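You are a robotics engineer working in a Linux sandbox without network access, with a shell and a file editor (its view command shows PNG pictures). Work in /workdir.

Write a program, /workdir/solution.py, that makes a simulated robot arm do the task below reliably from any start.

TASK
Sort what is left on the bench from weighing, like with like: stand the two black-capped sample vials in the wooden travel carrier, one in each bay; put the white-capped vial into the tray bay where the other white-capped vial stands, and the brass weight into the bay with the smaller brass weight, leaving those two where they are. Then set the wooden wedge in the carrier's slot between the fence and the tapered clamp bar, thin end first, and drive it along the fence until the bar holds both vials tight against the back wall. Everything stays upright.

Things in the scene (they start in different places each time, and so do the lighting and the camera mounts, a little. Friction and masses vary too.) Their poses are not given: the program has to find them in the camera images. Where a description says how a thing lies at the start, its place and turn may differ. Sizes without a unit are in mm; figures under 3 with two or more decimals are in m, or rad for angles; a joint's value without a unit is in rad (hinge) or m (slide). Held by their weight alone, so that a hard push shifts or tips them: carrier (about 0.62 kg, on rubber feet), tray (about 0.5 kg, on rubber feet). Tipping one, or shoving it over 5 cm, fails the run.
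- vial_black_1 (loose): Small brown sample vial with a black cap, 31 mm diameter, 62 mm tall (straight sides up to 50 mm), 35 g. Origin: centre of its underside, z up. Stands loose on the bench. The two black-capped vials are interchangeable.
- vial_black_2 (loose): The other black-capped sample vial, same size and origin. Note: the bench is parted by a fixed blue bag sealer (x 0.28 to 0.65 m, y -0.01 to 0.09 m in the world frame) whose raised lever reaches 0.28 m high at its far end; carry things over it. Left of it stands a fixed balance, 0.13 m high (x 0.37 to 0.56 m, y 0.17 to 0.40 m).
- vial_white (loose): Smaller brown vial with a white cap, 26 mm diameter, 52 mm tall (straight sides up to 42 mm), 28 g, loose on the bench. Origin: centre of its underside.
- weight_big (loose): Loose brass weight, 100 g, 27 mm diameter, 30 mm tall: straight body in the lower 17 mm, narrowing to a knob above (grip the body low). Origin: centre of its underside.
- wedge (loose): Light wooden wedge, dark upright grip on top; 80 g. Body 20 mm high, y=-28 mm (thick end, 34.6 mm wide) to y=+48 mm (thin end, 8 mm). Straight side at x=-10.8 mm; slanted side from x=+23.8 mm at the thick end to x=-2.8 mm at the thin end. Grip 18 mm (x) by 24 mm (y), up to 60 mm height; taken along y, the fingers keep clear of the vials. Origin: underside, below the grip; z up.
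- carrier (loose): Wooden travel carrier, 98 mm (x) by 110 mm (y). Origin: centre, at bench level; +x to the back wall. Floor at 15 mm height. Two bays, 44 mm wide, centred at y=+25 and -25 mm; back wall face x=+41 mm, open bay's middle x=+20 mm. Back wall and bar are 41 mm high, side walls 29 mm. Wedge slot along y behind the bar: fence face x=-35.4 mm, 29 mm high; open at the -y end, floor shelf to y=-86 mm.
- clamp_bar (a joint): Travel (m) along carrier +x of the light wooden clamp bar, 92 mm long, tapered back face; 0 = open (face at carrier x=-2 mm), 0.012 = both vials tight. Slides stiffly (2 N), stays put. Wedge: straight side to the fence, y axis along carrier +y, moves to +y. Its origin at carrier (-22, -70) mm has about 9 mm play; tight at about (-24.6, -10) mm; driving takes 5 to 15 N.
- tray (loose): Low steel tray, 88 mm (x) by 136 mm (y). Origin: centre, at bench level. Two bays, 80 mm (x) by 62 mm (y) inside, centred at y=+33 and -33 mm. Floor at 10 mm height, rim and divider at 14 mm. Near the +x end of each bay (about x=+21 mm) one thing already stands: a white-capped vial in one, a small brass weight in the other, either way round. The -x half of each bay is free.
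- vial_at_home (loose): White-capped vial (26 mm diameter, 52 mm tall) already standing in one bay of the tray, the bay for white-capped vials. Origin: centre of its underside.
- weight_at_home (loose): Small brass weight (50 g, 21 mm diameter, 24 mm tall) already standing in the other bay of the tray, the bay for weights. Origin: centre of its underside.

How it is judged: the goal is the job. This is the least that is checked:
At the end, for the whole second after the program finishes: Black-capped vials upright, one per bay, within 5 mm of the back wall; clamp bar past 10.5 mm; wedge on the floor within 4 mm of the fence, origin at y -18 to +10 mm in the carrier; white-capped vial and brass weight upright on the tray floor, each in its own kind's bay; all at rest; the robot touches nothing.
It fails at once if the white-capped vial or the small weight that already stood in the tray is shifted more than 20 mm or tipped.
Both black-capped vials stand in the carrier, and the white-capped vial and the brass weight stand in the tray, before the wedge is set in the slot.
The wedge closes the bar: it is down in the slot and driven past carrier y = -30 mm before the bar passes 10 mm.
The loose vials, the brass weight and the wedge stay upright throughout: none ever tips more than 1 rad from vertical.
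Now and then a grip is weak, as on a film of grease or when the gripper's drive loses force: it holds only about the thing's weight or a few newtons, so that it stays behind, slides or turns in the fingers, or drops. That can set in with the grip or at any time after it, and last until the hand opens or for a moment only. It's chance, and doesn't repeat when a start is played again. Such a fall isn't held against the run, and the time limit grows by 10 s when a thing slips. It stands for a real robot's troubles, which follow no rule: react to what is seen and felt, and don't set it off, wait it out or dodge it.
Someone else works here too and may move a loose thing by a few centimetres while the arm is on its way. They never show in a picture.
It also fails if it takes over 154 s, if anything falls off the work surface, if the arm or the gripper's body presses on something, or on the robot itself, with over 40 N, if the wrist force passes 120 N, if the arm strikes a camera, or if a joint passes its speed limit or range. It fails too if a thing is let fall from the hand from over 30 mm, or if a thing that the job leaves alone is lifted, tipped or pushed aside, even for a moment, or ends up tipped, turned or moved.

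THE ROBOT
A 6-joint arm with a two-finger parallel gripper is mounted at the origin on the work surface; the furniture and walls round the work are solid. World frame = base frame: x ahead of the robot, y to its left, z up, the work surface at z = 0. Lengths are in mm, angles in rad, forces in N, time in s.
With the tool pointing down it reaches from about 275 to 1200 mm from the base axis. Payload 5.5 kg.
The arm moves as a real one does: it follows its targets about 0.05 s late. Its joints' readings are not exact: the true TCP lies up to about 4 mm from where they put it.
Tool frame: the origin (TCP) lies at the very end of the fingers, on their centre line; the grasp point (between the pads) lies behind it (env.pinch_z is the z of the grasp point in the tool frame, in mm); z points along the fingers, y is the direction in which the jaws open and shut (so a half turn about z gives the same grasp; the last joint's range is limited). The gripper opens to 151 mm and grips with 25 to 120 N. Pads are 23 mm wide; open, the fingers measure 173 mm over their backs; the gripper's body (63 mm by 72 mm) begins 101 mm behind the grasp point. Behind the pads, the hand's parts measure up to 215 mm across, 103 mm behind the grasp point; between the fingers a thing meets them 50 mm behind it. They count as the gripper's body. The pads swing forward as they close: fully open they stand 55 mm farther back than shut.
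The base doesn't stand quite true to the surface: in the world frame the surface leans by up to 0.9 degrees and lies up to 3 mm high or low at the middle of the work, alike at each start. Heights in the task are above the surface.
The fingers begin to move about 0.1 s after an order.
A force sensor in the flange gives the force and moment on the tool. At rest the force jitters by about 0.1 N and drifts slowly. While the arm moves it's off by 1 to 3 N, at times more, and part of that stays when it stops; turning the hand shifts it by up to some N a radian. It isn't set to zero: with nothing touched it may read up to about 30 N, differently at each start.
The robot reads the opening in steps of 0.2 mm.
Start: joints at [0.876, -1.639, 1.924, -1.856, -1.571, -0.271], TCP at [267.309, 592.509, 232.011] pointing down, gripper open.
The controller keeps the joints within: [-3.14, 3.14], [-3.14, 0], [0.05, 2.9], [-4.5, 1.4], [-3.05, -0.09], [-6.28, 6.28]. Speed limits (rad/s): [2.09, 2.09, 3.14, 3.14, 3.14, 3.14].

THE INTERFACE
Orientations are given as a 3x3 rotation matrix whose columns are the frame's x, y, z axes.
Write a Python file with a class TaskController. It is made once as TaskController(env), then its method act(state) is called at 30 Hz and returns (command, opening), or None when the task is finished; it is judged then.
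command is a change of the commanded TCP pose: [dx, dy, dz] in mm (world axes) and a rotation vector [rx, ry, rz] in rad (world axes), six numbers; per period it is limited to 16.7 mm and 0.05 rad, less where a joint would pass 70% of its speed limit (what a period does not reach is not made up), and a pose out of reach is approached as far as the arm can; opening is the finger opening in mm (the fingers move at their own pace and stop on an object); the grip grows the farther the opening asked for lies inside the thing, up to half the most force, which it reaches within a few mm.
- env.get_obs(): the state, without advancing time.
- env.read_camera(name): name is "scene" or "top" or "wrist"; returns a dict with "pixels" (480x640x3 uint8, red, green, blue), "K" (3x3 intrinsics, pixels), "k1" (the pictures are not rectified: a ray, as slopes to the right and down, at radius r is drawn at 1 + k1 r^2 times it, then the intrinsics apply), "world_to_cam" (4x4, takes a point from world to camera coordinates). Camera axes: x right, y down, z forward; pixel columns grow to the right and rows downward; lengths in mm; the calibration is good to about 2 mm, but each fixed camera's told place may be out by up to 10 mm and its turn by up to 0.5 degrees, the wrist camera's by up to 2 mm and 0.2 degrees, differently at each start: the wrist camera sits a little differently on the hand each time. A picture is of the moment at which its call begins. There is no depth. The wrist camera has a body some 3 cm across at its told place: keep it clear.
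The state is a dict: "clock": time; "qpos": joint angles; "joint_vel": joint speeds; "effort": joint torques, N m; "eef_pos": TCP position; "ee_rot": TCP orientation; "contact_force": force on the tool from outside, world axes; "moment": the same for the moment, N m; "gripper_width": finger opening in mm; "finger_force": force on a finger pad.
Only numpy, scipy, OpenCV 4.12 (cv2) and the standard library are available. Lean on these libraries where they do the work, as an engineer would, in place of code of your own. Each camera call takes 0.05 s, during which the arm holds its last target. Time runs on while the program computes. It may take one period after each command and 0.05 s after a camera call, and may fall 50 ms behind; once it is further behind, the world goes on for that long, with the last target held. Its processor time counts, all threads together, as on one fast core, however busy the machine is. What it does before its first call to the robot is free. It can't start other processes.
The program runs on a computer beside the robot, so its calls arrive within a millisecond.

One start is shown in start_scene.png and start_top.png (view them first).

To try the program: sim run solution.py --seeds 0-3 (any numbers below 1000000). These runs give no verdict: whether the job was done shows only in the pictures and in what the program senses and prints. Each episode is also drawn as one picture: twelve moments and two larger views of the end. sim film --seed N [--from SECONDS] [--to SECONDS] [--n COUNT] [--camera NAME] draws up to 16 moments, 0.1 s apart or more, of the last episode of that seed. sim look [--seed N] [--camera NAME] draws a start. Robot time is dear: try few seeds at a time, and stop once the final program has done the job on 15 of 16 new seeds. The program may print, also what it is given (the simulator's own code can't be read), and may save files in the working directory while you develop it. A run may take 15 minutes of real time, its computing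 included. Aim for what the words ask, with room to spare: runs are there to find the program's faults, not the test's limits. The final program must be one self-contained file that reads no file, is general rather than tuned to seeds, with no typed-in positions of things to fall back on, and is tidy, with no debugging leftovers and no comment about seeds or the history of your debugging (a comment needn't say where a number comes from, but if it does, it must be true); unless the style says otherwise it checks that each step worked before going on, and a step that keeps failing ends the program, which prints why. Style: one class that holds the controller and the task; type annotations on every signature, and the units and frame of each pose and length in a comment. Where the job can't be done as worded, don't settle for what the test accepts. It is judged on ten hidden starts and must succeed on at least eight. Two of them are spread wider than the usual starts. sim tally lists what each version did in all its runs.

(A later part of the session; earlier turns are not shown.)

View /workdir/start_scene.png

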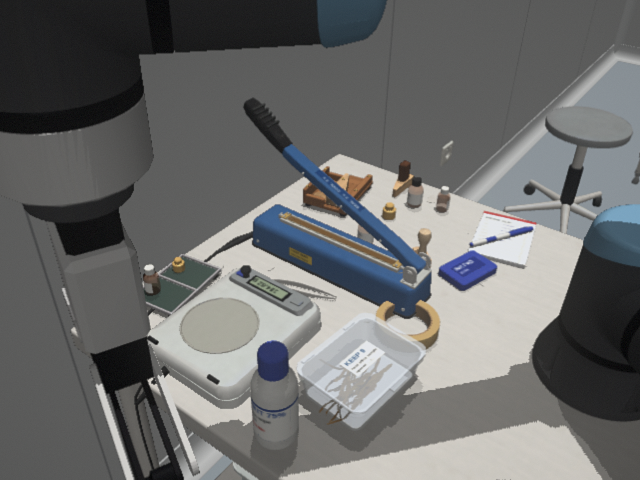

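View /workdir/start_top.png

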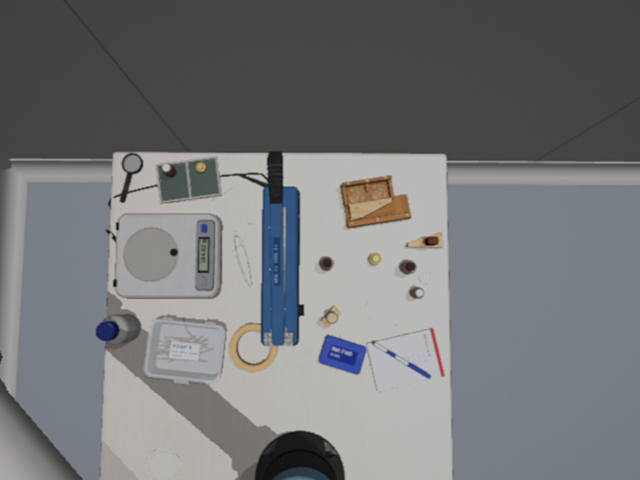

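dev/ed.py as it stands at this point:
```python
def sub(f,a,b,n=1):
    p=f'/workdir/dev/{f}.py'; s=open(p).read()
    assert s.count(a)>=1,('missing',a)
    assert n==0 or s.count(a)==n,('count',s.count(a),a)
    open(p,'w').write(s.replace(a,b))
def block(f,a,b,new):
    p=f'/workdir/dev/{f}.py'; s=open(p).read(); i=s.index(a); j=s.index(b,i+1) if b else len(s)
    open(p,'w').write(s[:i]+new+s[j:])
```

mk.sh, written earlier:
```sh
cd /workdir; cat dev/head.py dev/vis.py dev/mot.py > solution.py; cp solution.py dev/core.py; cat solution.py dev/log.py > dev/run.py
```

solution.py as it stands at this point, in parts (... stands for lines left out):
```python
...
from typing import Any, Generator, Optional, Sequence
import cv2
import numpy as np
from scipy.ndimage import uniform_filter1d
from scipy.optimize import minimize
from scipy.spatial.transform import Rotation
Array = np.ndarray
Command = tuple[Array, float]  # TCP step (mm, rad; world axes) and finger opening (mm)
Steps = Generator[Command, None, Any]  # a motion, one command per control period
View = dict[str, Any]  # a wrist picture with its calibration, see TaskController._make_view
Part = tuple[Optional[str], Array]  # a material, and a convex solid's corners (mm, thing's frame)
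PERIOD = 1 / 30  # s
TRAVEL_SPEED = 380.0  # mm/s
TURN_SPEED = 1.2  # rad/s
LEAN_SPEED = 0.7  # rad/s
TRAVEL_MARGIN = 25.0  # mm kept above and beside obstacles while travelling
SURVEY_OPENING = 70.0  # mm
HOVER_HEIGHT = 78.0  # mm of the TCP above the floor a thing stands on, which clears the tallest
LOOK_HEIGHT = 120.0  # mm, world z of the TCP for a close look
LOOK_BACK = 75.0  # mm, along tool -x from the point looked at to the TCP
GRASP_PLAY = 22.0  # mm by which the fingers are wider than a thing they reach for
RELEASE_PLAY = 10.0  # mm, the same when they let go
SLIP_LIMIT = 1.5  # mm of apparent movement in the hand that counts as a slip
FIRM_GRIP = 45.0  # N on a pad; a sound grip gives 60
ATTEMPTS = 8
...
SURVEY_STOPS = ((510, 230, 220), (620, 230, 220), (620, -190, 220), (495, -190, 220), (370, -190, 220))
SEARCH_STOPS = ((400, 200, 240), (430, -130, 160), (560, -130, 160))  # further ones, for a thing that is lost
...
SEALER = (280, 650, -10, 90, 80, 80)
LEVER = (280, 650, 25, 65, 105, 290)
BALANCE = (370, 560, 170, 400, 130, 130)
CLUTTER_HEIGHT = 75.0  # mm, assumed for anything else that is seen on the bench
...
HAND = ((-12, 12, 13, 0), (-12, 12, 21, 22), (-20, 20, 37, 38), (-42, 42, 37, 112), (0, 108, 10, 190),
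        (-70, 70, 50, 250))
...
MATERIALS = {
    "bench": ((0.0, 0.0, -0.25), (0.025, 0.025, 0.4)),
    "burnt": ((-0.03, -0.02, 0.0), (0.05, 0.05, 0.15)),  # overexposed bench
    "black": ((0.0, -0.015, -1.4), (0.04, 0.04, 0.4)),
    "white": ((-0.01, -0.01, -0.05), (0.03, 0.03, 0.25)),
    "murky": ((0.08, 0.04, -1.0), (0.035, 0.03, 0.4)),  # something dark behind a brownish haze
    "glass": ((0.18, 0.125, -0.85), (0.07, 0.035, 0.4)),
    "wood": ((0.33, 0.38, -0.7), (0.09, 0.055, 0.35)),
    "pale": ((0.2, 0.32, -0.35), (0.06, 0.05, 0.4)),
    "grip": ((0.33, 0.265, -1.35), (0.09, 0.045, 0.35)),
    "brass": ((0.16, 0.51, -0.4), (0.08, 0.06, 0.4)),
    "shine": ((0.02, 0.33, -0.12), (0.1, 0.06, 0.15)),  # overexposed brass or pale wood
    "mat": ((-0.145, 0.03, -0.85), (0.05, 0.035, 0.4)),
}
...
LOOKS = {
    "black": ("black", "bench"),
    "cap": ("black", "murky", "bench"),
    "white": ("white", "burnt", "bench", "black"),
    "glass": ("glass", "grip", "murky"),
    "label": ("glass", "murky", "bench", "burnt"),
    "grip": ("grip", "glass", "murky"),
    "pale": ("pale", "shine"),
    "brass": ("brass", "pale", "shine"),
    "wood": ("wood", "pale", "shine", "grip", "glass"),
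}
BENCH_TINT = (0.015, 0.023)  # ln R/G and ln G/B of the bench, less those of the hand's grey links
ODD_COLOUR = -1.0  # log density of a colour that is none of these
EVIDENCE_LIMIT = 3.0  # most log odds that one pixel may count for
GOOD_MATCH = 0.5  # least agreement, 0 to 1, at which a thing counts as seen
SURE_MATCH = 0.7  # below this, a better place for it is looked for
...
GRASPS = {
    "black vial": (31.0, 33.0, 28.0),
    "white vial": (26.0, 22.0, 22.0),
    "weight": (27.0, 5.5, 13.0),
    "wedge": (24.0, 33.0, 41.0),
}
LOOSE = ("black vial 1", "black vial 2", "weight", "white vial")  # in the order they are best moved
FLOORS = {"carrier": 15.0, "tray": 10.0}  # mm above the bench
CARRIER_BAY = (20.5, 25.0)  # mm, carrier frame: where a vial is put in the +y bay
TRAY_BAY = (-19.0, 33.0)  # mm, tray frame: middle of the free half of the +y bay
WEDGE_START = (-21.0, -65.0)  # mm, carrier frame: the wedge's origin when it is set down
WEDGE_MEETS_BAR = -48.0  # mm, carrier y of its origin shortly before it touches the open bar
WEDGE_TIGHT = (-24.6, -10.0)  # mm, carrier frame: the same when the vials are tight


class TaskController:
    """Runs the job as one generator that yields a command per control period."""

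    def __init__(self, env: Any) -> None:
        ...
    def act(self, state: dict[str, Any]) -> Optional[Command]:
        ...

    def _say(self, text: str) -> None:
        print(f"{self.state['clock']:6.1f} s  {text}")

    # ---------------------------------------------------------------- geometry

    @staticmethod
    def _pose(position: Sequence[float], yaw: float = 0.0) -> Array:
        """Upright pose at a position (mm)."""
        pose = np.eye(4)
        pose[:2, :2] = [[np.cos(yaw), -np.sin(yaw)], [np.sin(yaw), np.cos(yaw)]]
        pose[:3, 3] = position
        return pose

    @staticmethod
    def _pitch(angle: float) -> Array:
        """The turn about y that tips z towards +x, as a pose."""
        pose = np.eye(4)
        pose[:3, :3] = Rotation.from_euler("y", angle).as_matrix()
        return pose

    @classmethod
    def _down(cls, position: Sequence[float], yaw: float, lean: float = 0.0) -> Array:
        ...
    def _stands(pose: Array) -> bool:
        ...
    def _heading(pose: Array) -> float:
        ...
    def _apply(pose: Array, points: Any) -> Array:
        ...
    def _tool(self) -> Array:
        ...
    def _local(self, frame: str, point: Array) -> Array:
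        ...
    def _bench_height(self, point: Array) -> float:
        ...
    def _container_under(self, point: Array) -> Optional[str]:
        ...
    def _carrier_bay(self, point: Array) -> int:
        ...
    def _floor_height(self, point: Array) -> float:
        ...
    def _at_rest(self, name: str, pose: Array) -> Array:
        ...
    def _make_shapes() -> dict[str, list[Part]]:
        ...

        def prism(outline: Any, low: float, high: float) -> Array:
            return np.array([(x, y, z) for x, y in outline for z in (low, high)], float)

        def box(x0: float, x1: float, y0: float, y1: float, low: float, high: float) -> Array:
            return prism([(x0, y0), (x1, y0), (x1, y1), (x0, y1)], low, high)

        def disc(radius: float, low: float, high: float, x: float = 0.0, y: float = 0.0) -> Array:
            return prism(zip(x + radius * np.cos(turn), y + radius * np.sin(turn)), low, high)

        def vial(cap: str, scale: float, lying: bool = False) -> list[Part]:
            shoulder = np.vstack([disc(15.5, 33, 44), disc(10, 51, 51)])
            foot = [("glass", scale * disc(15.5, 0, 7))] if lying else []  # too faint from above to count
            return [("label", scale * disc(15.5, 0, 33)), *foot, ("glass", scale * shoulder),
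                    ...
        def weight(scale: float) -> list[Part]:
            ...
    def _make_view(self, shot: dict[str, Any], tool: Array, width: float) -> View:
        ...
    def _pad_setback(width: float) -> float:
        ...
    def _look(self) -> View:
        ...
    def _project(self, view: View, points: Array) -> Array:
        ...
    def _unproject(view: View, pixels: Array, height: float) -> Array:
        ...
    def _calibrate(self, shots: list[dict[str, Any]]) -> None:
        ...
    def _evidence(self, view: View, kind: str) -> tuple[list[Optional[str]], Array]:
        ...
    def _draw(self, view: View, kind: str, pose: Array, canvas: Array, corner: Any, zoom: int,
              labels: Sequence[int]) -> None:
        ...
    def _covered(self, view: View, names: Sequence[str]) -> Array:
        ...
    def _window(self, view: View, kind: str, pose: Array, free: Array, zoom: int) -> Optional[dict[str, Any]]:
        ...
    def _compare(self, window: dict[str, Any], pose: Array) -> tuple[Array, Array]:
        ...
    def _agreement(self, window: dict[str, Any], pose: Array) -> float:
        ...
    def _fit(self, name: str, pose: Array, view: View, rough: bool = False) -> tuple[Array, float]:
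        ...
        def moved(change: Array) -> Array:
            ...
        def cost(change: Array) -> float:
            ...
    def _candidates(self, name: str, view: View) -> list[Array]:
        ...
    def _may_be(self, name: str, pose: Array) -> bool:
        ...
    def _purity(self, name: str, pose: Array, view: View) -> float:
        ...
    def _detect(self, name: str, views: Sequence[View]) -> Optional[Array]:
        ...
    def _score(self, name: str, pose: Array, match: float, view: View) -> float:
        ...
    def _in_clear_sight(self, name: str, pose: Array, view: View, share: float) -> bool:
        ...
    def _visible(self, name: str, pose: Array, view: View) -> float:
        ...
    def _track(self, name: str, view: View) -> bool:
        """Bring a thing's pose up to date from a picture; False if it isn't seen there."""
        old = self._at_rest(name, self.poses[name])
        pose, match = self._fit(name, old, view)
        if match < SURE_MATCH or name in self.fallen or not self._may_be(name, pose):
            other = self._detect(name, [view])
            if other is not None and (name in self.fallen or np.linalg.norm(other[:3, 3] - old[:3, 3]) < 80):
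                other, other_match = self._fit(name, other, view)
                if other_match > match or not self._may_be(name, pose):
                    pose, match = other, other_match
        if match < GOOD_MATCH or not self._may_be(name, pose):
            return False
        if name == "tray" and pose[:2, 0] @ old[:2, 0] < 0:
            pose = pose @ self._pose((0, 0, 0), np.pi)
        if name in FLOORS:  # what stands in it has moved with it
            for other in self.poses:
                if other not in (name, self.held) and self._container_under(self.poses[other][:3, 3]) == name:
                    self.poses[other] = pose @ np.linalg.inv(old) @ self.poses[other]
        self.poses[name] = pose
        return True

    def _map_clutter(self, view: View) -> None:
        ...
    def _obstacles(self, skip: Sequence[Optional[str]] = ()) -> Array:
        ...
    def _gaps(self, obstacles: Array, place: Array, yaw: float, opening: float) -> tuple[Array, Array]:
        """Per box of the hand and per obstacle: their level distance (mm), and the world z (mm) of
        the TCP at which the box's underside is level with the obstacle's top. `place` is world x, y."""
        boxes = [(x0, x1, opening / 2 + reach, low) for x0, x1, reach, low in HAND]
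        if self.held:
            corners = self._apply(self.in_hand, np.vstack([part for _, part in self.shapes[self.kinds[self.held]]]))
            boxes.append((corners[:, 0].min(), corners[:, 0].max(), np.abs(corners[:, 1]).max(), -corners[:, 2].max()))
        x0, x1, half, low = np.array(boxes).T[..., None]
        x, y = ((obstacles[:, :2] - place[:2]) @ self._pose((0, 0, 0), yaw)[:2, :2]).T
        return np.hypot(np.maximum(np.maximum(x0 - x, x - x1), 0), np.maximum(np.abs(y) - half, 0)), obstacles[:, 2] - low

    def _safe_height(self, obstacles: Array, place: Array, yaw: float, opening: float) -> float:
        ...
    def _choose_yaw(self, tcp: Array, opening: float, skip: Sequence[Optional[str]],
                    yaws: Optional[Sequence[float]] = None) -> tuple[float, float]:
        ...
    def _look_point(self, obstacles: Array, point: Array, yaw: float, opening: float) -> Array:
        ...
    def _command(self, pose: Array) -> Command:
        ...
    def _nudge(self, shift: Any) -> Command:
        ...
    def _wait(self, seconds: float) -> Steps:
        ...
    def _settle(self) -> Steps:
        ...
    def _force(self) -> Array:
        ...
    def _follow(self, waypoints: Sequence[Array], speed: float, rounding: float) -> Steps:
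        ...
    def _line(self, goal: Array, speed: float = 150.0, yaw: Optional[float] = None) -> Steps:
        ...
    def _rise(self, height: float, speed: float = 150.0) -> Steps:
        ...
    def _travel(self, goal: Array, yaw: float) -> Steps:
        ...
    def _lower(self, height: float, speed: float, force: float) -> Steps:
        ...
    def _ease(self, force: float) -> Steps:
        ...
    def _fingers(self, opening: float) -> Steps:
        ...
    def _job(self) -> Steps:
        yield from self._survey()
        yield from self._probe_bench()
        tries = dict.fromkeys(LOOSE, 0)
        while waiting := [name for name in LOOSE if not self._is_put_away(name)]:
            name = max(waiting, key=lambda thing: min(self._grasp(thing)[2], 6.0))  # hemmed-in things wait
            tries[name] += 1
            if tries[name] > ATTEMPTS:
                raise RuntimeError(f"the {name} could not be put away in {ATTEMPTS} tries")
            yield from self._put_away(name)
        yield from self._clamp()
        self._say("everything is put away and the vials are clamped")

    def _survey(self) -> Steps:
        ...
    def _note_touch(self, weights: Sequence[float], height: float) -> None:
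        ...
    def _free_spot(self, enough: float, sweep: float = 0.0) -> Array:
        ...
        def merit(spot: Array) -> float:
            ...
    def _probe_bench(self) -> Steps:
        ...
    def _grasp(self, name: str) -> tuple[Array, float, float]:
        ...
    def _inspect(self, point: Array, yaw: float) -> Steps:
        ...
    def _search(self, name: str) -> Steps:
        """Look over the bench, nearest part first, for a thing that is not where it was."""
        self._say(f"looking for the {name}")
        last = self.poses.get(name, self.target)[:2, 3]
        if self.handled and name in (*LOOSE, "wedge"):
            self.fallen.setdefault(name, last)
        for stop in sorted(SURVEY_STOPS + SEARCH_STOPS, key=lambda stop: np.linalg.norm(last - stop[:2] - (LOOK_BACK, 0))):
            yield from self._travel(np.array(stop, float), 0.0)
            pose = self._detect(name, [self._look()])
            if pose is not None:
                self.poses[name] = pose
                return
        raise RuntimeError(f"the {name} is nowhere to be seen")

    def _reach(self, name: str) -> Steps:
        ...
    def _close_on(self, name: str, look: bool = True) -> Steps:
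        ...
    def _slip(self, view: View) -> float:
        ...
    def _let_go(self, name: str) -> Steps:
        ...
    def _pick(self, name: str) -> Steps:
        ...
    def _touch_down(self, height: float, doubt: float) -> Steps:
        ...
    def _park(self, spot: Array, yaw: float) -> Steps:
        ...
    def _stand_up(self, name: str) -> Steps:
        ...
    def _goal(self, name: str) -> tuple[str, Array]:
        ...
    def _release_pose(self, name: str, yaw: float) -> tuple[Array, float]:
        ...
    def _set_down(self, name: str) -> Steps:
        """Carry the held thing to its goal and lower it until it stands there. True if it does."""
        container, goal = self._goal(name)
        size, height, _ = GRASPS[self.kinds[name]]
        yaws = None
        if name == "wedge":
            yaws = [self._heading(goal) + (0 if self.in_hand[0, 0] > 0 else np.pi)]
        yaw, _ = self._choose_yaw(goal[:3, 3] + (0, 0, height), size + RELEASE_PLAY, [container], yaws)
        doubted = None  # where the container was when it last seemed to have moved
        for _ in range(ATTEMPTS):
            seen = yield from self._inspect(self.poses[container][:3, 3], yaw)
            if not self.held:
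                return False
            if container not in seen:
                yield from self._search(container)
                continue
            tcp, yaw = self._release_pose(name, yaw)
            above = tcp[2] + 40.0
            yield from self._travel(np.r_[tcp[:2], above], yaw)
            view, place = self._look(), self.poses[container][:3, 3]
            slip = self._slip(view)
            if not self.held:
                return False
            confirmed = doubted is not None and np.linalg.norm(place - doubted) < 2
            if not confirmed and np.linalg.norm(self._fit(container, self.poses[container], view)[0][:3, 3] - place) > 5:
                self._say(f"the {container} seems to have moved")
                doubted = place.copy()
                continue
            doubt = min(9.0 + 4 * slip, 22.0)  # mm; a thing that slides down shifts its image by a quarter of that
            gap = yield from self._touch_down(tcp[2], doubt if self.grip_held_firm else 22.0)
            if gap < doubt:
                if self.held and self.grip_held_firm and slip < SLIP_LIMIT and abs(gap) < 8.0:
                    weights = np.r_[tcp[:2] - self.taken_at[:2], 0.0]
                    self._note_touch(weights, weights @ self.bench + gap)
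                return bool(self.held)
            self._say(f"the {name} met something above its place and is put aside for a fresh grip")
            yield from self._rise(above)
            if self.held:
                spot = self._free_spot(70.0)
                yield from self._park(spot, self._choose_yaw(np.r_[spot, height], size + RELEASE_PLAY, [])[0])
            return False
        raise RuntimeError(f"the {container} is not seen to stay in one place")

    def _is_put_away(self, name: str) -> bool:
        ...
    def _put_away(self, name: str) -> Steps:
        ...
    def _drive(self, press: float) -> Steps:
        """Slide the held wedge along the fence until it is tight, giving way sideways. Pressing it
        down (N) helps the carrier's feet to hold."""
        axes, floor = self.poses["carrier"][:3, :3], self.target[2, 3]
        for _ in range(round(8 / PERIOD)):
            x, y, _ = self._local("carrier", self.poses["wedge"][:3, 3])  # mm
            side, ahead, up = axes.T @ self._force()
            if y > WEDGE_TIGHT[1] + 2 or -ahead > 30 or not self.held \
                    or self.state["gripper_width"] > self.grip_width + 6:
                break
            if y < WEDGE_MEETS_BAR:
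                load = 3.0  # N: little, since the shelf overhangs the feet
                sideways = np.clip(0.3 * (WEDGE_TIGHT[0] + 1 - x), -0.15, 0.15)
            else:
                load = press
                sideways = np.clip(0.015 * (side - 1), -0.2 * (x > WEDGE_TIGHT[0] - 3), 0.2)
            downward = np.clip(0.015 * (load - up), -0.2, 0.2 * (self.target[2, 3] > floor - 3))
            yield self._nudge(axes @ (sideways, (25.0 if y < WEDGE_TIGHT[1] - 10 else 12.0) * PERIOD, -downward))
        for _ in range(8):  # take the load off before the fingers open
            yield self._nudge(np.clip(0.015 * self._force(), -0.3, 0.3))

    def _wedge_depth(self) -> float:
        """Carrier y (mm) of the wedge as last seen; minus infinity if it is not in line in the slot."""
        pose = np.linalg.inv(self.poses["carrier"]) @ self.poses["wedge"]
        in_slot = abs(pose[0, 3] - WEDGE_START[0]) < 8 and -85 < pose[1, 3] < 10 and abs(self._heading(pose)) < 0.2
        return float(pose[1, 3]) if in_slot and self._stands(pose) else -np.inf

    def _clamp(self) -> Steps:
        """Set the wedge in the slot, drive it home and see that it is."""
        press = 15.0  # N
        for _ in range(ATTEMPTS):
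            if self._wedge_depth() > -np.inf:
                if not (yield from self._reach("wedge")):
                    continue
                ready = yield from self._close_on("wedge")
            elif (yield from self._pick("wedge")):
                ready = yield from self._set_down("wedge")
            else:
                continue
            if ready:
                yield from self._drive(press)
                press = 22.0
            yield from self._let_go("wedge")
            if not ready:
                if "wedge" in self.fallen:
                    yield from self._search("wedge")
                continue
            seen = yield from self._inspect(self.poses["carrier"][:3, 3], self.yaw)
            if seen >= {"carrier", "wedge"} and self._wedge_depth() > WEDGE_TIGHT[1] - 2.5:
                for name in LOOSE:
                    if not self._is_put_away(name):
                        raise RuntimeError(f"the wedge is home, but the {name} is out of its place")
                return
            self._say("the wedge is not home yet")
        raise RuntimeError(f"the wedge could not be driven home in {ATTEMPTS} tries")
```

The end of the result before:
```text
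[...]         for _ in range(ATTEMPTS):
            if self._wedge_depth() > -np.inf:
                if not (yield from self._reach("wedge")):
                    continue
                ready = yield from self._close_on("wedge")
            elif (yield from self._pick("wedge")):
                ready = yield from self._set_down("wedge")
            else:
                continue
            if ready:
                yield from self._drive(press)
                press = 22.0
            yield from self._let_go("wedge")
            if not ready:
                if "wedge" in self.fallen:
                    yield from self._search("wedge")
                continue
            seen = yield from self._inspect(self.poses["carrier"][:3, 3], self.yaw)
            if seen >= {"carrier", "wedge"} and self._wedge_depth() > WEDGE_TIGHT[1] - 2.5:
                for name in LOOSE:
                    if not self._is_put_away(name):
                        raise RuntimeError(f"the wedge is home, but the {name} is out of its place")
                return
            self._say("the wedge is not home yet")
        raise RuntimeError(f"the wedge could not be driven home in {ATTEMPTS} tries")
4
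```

```bash
cd /workdir/dev; python3 - <<'E'
from ed import *
sub('head',''', x: float = 0.0, y: float = 0.0) -> Array:
            return prism(zip(x + radius * np.cos(turn), y + radius * np.sin(turn)), low, high)''',''') -> Array:
            return prism(zip(radius * np.cos(turn), radius * np.sin(turn)), low, high)''')
sub('head','''# mm, carrier frame: the same when the vials are tight''','''# mm, carrier frame: its origin when the vials are tight
ABOVE_BAR = 43.0  # mm, carrier z of the TCP at which the fingertips still pass over the bar''')
block('mot','            doubt = min(9.0','''                return bool(self.held)''','''            # How far off (mm) the floor may be. The bench's lean is not known until it has been felt
            # in a few places, and a thing that slides down shifts its image by a quarter as much.
            carried = tcp[:2] - self.taken_at[:2]
            doubt = 7.0 + (0.012 * np.linalg.norm(carried) if len(self.touches) < 3 else 2.0) + min(4 * slip, 13.0)
            gap = yield from self._touch_down(tcp[2], doubt if self.grip_held_firm else max(doubt, 22.0))
            if gap < doubt:
                if self.held and self.grip_held_firm and slip < SLIP_LIMIT and gap > -8.0:
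                    self._note_touch(np.r_[carried, 0.0], carried @ self.bench[:2] + gap)
''')
sub('mot','''            confirmed = doubted is not None and np.linalg.norm(place - doubted) < 2
            if not confirmed and np.linalg.norm(self._fit(container, self.poses[container], view)[0][:3, 3] - place) > 5:''','''            glimpse = self._fit(container, self.poses[container], view)[0][:3, 3]
            if np.linalg.norm(glimpse - place) > 5 and (doubted is None or np.linalg.norm(place - doubted) > 2):''')
sub('mot','''        for stop in sorted(SURVEY_STOPS + SEARCH_STOPS, key=lambda stop: np.linalg.norm(last - stop[:2] - (LOOK_BACK, 0))):
            yield from self._travel(np.array(stop, float), 0.0)''','''        stops = np.array(SURVEY_STOPS + SEARCH_STOPS, float)
        for stop in stops[np.argsort(np.linalg.norm(stops[:, :2] + (LOOK_BACK, 0) - last, axis=1))]:
            yield from self._travel(stop, 0.0)''')
sub('mot','''        axes, floor = self.poses["carrier"][:3, :3], self.target[2, 3]
''','''        axes = self.poses["carrier"][:3, :3]
''')
sub('mot','''            if y > WEDGE_TIGHT[1] + 2 or -ahead > 30 or not self.held \\
                    or self.state["gripper_width"] > self.grip_width + 6:
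''','''            grip_gives = not self.held or self.state["gripper_width"] > self.grip_width + 6
            if y > WEDGE_TIGHT[1] + 2 or -ahead > 30 or grip_gives:  # 2 mm over, so that it is truly tight
''')
sub('mot','0.2 * (self.target[2, 3] > floor - 3))','0.2 * (self._height_over_bar() > 0))')
sub('mot','''    def _wedge_depth''','''    def _height_over_bar(self) -> float:
        """How much lower (mm) the commanded TCP could be and still pass over the clamp bar."""
        return float(self._local("carrier", self.target[:3, 3])[2] - ABOVE_BAR)

    def _wedge_depth''')
sub('mot','''                ready = yield from self._set_down("wedge")
''','''                # A grip that has weakened or slid down is renewed before the drive.
                ready = (yield from self._set_down("wedge")) and self.grip_held_firm and self._height_over_bar() > 0.5
''')
sub('mot','''        return np.hypot(np.maximum(np.maximum(x0 - x, x - x1), 0), np.maximum(np.abs(y) - half, 0)), obstacles[:, 2] - low''','''        distance = np.hypot(np.maximum(np.maximum(x0 - x, x - x1), 0), np.maximum(np.abs(y) - half, 0))
        return distance, obstacles[:, 2] - low''')
sub('mot','''            name = max(waiting, key=lambda thing: min(self._grasp(thing)[2], 6.0))  # hemmed-in things wait
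''','''            name = waiting[np.argmax([min(self._grasp(thing)[2], 6.0) for thing in waiting])]  # hemmed-in things wait
''')
sub('vis','''            if other is not None and (name in self.fallen or np.linalg.norm(other[:3, 3] - old[:3, 3]) < 80):''','''            if other is not None and (name in self.fallen or np.linalg.norm(other[:3, 3] - old[:3, 3]) < 80):''')
E
sh mk.sh; cd ..; awk 'length>120' solution.py; grep -n lambda solution.py; sed -n 283,560p solution.py; sim run dev/run.py --seeds 1,8 | cut -c1-260
```

```text
            if match > GOOD_MATCH + 0.1 * (name in self.fallen) and whole and score > best_score and self._may_be(name, pose):
555:        for _, index, pose in sorted(found, key=lambda entry: -entry[0])[:8 if name in self.fallen else 4]:
663:            yaw = min(turns, key=lambda turn: abs(turn - self.yaw))
    def _make_view(self, shot: dict[str, Any], tool: Array, width: float) -> View:
        """Turn a wrist picture, taken at a tool pose and finger opening (mm), into colour evidence."""
        pixels = cv2.GaussianBlur(shot["pixels"][:390].astype(np.float32), (3, 3), 0.5)
        red, green, blue = cv2.split(np.log(pixels + 6))
        colour = cv2.merge([red - green, green - blue, (red + green + blue) / 3])
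        # The hand's grey links, always in the same two patches, show the colour of the light.
        links = np.vstack([colour[365:390, column:column + 30].reshape(-1, 3) for column in (205, 405)])
        colour = colour[:350]
        scene = colour[:230:4, ::4, 2]
        colour -= np.r_[np.median(links[:, :2], axis=0) + BENCH_TINT, np.percentile(scene, 92)].astype(np.float32)
        density = {}
        for material, (mean, spread) in MATERIALS.items():
            axes = self._pose((0, 0, 0), np.arctan2(mean[1], mean[0]))[:3, :3].T / np.array(spread)[:, None]
            offsets = cv2.transform(colour, np.c_[axes, -axes @ mean])
            distance = cv2.transform(offsets * offsets, np.ones((1, 3)))
            density[material] = -0.5 * distance - np.float32(np.log(np.prod(spread) * (2 * np.pi) ** 1.5))
        camera = shot["world_to_cam"].copy()
        camera[:3, 3] += self.camera_shift
        view = {"camera": camera, "K": shot["K"], "k1": shot["k1"], "colour": colour, "density": density,
                "evidence": {}}
        # The hand hides everything below the fingertips' row except the gap between the fingers.
        half, back = width / 2, self._pad_setback(width)
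        edge = [(13, half, -back), (-11.5, half, -back), (-11.5, half, -36 - back), (-11.5, min(half, 12), -80)]
        sides = [self._project(view, self._apply(tool, np.multiply(edge, (1, side, 1)))) for side in (-1, 1)]
        free = np.zeros(colour.shape[:2], np.uint8)
        free[:int(sides[0][0, 1])] = 1
        gap = np.vstack([sides[0] + (1, -2), sides[1][::-1] - (1, 2)])
        cv2.fillPoly(free, [np.round(gap).astype(np.int32)], 1)
        view["free"] = free
        return view

    @staticmethod
    def _pad_setback(width: float) -> float:
        """How far (mm) the fingertips stand behind the TCP at an opening (mm)."""
        link = 80.0  # mm
        return float(link - np.sqrt(link ** 2 - (width / 2) ** 2))

    def _look(self) -> View:
        """A picture from where the arm stands."""
        self.state = self.env.get_obs()
        return self._make_view(self.env.read_camera("wrist"), self._tool(), self.state["gripper_width"])

    def _project(self, view: View, points: Array) -> Array:
        """Pixels (column, row) at which points (mm, world) are drawn."""
        seen = self._apply(view["camera"], points)
        slopes = seen[..., :2] / np.maximum(seen[..., 2:], 1.0)
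        slopes *= 1 + view["k1"] * np.minimum(np.sum(slopes ** 2, axis=-1, keepdims=True), 3.0)
        return slopes * np.diag(view["K"])[:2] + view["K"][:2, 2]

    @staticmethod
    def _unproject(view: View, pixels: Array, height: float) -> Array:
        """Points (mm, world) at a world height (mm) that are drawn at the given pixels."""
        slopes = cv2.undistortPoints(np.asarray(pixels, float).reshape(-1, 1, 2), view["K"],
                                     np.array([view["k1"], 0, 0, 0]))[:, 0]
        camera = np.linalg.inv(view["camera"])
        rays = np.c_[slopes, np.ones(len(slopes))] @ camera[:3, :3].T
        return camera[:3, 3] + rays * (height - camera[2, 3]) / rays[:, 2:]

    def _calibrate(self, shots: list[dict[str, Any]]) -> None:
        """Correct the camera's place on the hand from where the fingertips appear.

        The last shot is from where the arm stands, and all have the present finger opening."""
        width = self.state["gripper_width"]
        view = {"camera": shots[-1]["world_to_cam"] @ self._tool(), "K": shots[-1]["K"], "k1": shots[-1]["k1"]}
        grey = np.max([cv2.cvtColor(shot["pixels"], cv2.COLOR_RGB2GRAY) for shot in shots], axis=0)
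        grey = grey.astype(np.float32)
        back, errors = self._pad_setback(width), []
        for side in (-1, 1):
            face = np.array([0.0, side * width / 2, -back])  # mm, tool frame: middle of the pad's end
            tip = np.array([12.0, side * (width / 2 + 6), -back])  # the fingertip's edge nearest the camera
            across = cv2.getRectSubPix(grey, (21, 9), self._project(view, face)).mean(axis=0)[::-side]
            along = cv2.getRectSubPix(grey, (3, 21), self._project(view, tip)).mean(axis=1)[::-1]
            edges = []
            for profile in (across, along):  # each runs from the dark finger out to the background
                dark = profile[:3].mean()
                rise = int(np.argmax(np.diff(profile)))
                window = profile[max(rise - 1, 0):rise + 3]
                bright = np.clip((window - dark) / max(window[-1] - dark, 1.0), 0, 1)
                edges.append(max(rise - 1, 0) + np.sum(1 - bright) - 0.5 - 10)
            errors.append((-side * edges[0], -edges[1]))
        depth = self._apply(view["camera"], (0, 0, -back))[2]
        shift = np.mean(errors, axis=0) * depth / view["K"][0, 0]
        if np.abs(shift).max() < 6:
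            self.camera_shift[:2] = shift

    def _evidence(self, view: View, kind: str) -> tuple[list[Optional[str]], Array]:
        """A kind's materials, and per pixel the log odds of each against everything else."""
        if kind not in view["evidence"]:
            names = [None] + sorted({name for name, _ in self.shapes[kind] if name})
            density = view["density"]
            own = {member for name in names for member in LOOKS.get(name, (name,))}
            if kind != "black cap":  # all other kinds may be seen against the bench
                own -= {"bench", "burnt", "white"}
            other = np.full_like(density["bench"], ODD_COLOUR)
            for name in set(density) - own - {"murky"}:
                np.maximum(other, density[name], out=other)
            odds = [np.zeros_like(other)]
            for name in names[1:]:
                best = np.max([density[member] for member in LOOKS.get(name, (name,))], axis=0)
                odds.append(np.clip(best - other, -EVIDENCE_LIMIT, EVIDENCE_LIMIT))
            view["evidence"][kind] = names, np.array(odds)
        return view["evidence"][kind]

    def _draw(self, view: View, kind: str, pose: Array, canvas: Array, corner: Any, zoom: int,
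              labels: Sequence[int]) -> None:
        """Paint a thing's parts on a zoomed canvas whose first pixel is the picture's `corner`."""
        parts = [points for _, points in self.shapes[kind]]
        pixels = (self._project(view, self._apply(pose, np.vstack(parts))) - corner + 0.5) * zoom - 0.5
        pixels, first = np.round(pixels * 16).astype(np.int32), 0
        for points, label in zip(parts, labels):
            cv2.fillConvexPoly(canvas, cv2.convexHull(pixels[first:first + len(points)]), label, shift=4)
            first += len(points)

    def _covered(self, view: View, names: Sequence[str]) -> Array:
        """Mask of the pixels that the named things cover, with a rim."""
        mask = np.zeros_like(view["free"])
        for name in names:
            kind = self.kinds[name]
            self._draw(view, kind, self.poses[name], mask, (0, 0), 1, [1] * len(self.shapes[kind]))
        return cv2.dilate(mask, np.ones((7, 7), np.uint8))

    def _window(self, view: View, kind: str, pose: Array, free: Array, zoom: int) -> Optional[dict[str, Any]]:
        """The evidence round a thing's expected image; None if the thing is out of sight."""
        names, odds = self._evidence(view, kind)
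        corners = np.vstack([points for _, points in self.shapes[kind]])
        pixels = self._project(view, self._apply(pose, corners))
        low = np.maximum(pixels.min(axis=0) - 16, 0).astype(int)
        high = np.minimum(pixels.max(axis=0) + 16, free.shape[::-1]).astype(int)
        if np.any(high - low < 20):
            return None
        area = np.s_[low[1]:high[1], low[0]:high[0]]
        mask = cv2.resize(free[area].astype(np.uint8), None, fx=zoom, fy=zoom, interpolation=cv2.INTER_NEAREST)
        planes = np.array([cv2.resize(plane[area], None, fx=zoom, fy=zoom) * mask for plane in odds])
        return {"view": view, "kind": kind, "corner": low, "zoom": zoom, "free": mask, "odds": planes,
                "labels": [names.index(name) for name, _ in self.shapes[kind]], "names": names,
                "index": np.arange(mask.size).reshape(mask.shape)}

    def _compare(self, window: dict[str, Any], pose: Array) -> tuple[Array, Array]:
        """The thing drawn at a pose, as material numbers, and each pixel's log odds for that."""
        canvas = np.zeros(window["free"].shape, np.int32)
        self._draw(window["view"], window["kind"], pose, canvas, window["corner"], window["zoom"], window["labels"])
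        return canvas, np.take(window["odds"], canvas * canvas.size + window["index"])

    def _agreement(self, window: dict[str, Any], pose: Array) -> float:
        """Overlap, 0 to 1, between the drawn thing and the pixels there and nearby that have its colours."""
        canvas, odds = self._compare(window, pose)
        free = window["free"] > 0
        body = (canvas > 0).astype(np.uint8)
        rim = cv2.dilate(body, np.ones((6 * window["zoom"] + 1,) * 2, np.uint8)) > body
        spill = np.sum(rim & (window["odds"].max(axis=0) > 2.0))
        shares = []
        for label in range(1, len(window["names"])):
            pixels = (canvas == label) & free
            if window["names"][label] != "label" and np.any(canvas == label):
                shares.append(np.sum(odds[pixels] > -0.3) / max(pixels.sum(), 0.4 * np.sum(canvas == label)))
        if not shares:
            return 0.0
        return float(min(shares) * body.sum() / (body.sum() + spill))

    def _fit(self, name: str, pose: Array, view: View, rough: bool = False) -> tuple[Array, float]:
        """Slide a thing, and turn it if that shows, to where it best explains a view; also its agreement."""
        kind = self.kinds[name]
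        if kind.endswith("vial") and not self._stands(pose):
            kind = "lying " + kind
        elif kind == "black vial" and name != self.held and self._carrier_bay(pose[:3, 3]):
            kind = "black cap"  # the glass does not show against wood
        hiding = [other for other in self.poses if other != name and other not in FLOORS
                  and (name in FLOORS or name in self.fallen or other == self.held)]
        zoom = 1 if rough else 2 if kind in FLOORS else 3
        window = self._window(view, kind, pose, view["free"] > self._covered(view, hiding), zoom)
        if window is None:
            return pose, 0.0
        turns = kind in FLOORS or kind == "wedge" or not self._stands(pose)
        axes = np.eye(4)[[True, True, False, turns]] * (1, 1, 1, 1 / 50)  # per mm of change: x, y, z, yaw

        def moved(change: Array) -> Array:
            *shift, turn = change @ axes
            return self._pose(pose[:3, 3] + shift, turn) @ self._pose(-pose[:3, 3]) @ pose

        def cost(change: Array) -> float:
            return -float(self._compare(window, moved(change))[1].sum())

        best = np.zeros(len(axes))
        for step in (5.0,) if rough else (3.0, -1.0):
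            simplex = best + np.vstack([np.zeros(len(axes)), step * np.eye(len(axes))])
            best = minimize(cost, best, method="Nelder-Mead", options={
                "initial_simplex": simplex, "xatol": 0.7 if rough else 0.15, "fatol": np.inf, "maxfev": 120}).x
        if kind == "black cap" and not self._carrier_bay(moved(best)[:3, 3]):
            return pose, 0.0
        return moved(best), self._agreement(window, moved(best))

    def _candidates(self, name: str, view: View) -> list[Array]:
        """First guesses of a thing's pose, one or more for each patch of its telling colour."""
        kind = self.kinds[name]
        # Telling material; the middle of its patch (mm, thing's frame); the patch's area (mm^2); yaws to try.
        material, middle, (least, most), yaws = {
            "carrier": ("wood", (0, -8, 25), (4000, 25000), 8),
            "tray": ("mat", (0, 0, 10), (4000, 16000), 4),
            "wedge": ("pale", (2, 2, 20), (600, 4500), 8),
            "black vial": ("glass", (0, 0, 40), (120, 2800), 1),
            "white vial": ("glass", (0, 0, 34), (80, 2200), 1),
            "weight": ("brass", (0, 0, 15), (200, 1500), 1),
            "small weight": ("brass", (0, 0, 12), (120, 900), 1),
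        }[kind]
        names, odds = self._evidence(view, kind)
        mask = ((odds[names.index(material)] > 1.0) & (view["free"] > 0)).astype(np.uint8)
        if kind == "wedge":
            mask |= (odds[names.index("grip")] > 1.0) & view["free"]
        mask = cv2.morphologyEx(mask, cv2.MORPH_OPEN, np.ones((2, 2), np.uint8))
        mask = cv2.morphologyEx(mask, cv2.MORPH_CLOSE, np.ones((13, 13) if kind in FLOORS else (3, 3), np.uint8))
        _, _, stats, centres = cv2.connectedComponentsWithStats(mask)
        guesses = []
        for size, centre in zip(stats[1:, cv2.CC_STAT_AREA], centres[1:]):
            point = self._unproject(view, centre, middle[2])[0]
            if least < size * (self._apply(view["camera"], point)[2] / view["K"][0, 0]) ** 2 < most:
                floor = self._at_rest(name, self._pose(point))[2, 3]
                point = self._unproject(view, centre, floor + middle[2])[0]
                sweep = np.pi if kind == "tray" else 2 * np.pi
                guesses += [self._pose(point, yaw) @ self._pose(np.negative(middle))
                            for yaw in np.arange(yaws) * sweep / yaws]
                if name in self.fallen:
                    point = self._unproject(view, centre, floor + 15)[0]
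                    guesses += [self._at_rest(name, self._pose(point, yaw) @ self._pitch(pitch)
                                              @ self._pose(np.negative(middle)))
                                for pitch in (np.pi / 2, -np.pi / 2)[:2 if kind == "wedge" else 1]
                                for yaw in np.arange(8) * np.pi / 4]
        if kind == "black vial" and name in self.handled:
            guesses += [self.poses["carrier"] @ self._pose((CARRIER_BAY[0], side * CARRIER_BAY[1], FLOORS["carrier"]))
                        for side in (1, -1)]
        return guesses

    def _may_be(self, name: str, pose: Array) -> bool:
        """Whether a pose is possible for a thing: not on the sealer, nor where something else is."""
        point = pose[:3, 3]
        if SEALER[0] < point[0] < SEALER[1] and SEALER[2] < point[1] < SEALER[3]:
            return False
        if name in FLOORS:
            return True
        if not self._stands(pose):
            point = self._apply(pose, (0, 0, GRASPS[self.kinds[name]][2]))
        container = self._container_under(point)
        if name in self.fallen:
            if np.any(np.linalg.norm(self.first_clutter - point[:2], axis=1) < 12):
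                return False
            if container and np.linalg.norm(self.fallen[name] - self.poses[container][:2, 3]) > 130:
                return False
        if name not in self.handled and container != ("tray" if name.startswith("home") else None):
            return False
        return all(np.linalg.norm((known[:3, 3] - point)[:2]) > 17 for other, known in self.poses.items()
                   if other not in (name, self.held) and other not in FLOORS)

    def _purity(self, name: str, pose: Array, view: View) -> float:
        """The share of a black cap's or brass knob's image that plainly has that colour; else 0."""
        material, corners = self.shapes[self.kinds[name]][-1]
        mask = np.zeros_like(view["free"])
        cv2.fillConvexPoly(mask, cv2.convexHull(self._project(view, self._apply(pose, corners)).astype(np.int32)), 1)
        inside = mask > 0
        if material not in ("black", "brass") or not inside.any():
            return 0.0
        best = np.max([plane[inside] for plane in view["density"].values()], axis=0)
        return float(np.mean(view["density"][material][inside] > best - 0.5))

    def _detect(self, name: str, views: Sequence[View]) -> Optional[Array]:
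        """Search whole pictures, oldest first, for a thing. The newest clear sight of it decides."""
        found = []
        for index, view in enumerate(views):
            for guess in self._candidates(name, view):
                if self._may_be(name, guess) and self._in_clear_sight(name, guess, view, 0.5):
                    pose, match = self._fit(name, guess, view, rough=True)
                    if self._may_be(name, pose):
                        found.append((self._score(name, pose, match, view), index, pose))
        best, best_score = None, 0.0
        for _, index, pose in sorted(found, key=lambda entry: -entry[0])[:8 if name in self.fallen else 4]:
            clear = [view for view in views[index:] if self._in_clear_sight(name, pose, view, 0.97)]
            view = clear[-1] if clear else views[index]
            pose, match = self._fit(name, pose, view)
            score = self._score(name, pose, match, view)
            whole = name not in FLOORS or self._visible(name, pose, view) > 0.8
seed 1: ran (88.76 s, 1.69 s of it while the program computed)
  peaks (forces smoothed over 0.04 s; joint_speed as a share of its limit): {'wrist_N': 41.63, 'joint_speed': 0.46}
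  printed:
      31.1 s  the black vial 1 stands in its bay
      46.2 s  the black vial 2 stands in its bay
      59.6 s  the weight stands in its bay
      70.6 s  the white vial stands in its bay
      87.3 s  everything is put away and the vials are clamped
    weak {}
    {'home vial': [19.9, 32.6], 'home weight': [23.0, -33.4], 'wedge': [-24.5, -9.4], 'black vial 1': [24.8, 25.8], 'black vial 2': [24.5, -23.8], 'weight': [-18.9, -33.6], 'white vial': [-19.3, 32.8]}
    log 9059 [[424.4, -87.8, 1.0, -1.4], [87.4, 320.5, 0.0, 4.1], [135.8, 409.7, 0.0, 4.9], [114.7, -91.0, 0.0, 2.0], [107.9, 101.7, 0.0, 2.6], [223.4, 430.8, 0.0, 5.8]] [16.5  6.1 -7.9]
seed 8: ran (88.15 s, 1.85 s of it while the program computed)
  peaks (forces smoothed over 0.04 s; joint_speed as a share of its limit): {'wrist_N': 30.48, 'joint_speed': 0.5}; upsets: ['vial_black_1 was moved 16 mm at 10.1 s']
  printed:
      27.1 s  the black vial 2 stands in its bay
      41.0 s  the black vial 1 stands in its bay
      54.6 s  the weight stands in its bay
      69.4 s  the white vial stands in its bay
      86.7 s  everything is put away and the vials are clamped
    weak {}
    {'home vial': [19.5, -34.4], 'home weight': [23.4, 33.1], 'wedge': [-24.3, -9.8], 'black vial 1': [24.9, -25.3], 'black vial 2': [25.2, 23.4], 'weight': [-20.2, 33.3], 'white vial': [-19.9, -33.4]}
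    log 2628 [[524.9, -193.2, 1.0, 0.1], [61.1, 161.2, 0.0, 2.2], [201.0, -24.5, 0.0, 4.0], [111.4, 360.2, 0.0, 4.3], [206.7, 371.8, 0.0, 5.3], [132.8, 67.9, 0.0, 2.5]] [17.7  5.4 -8.2]
seed 1 drawn, picture: /workdir/pics/film_36_1.png
seed 8 drawn, picture: /workdir/pics/film_36_8.png
2 run
```

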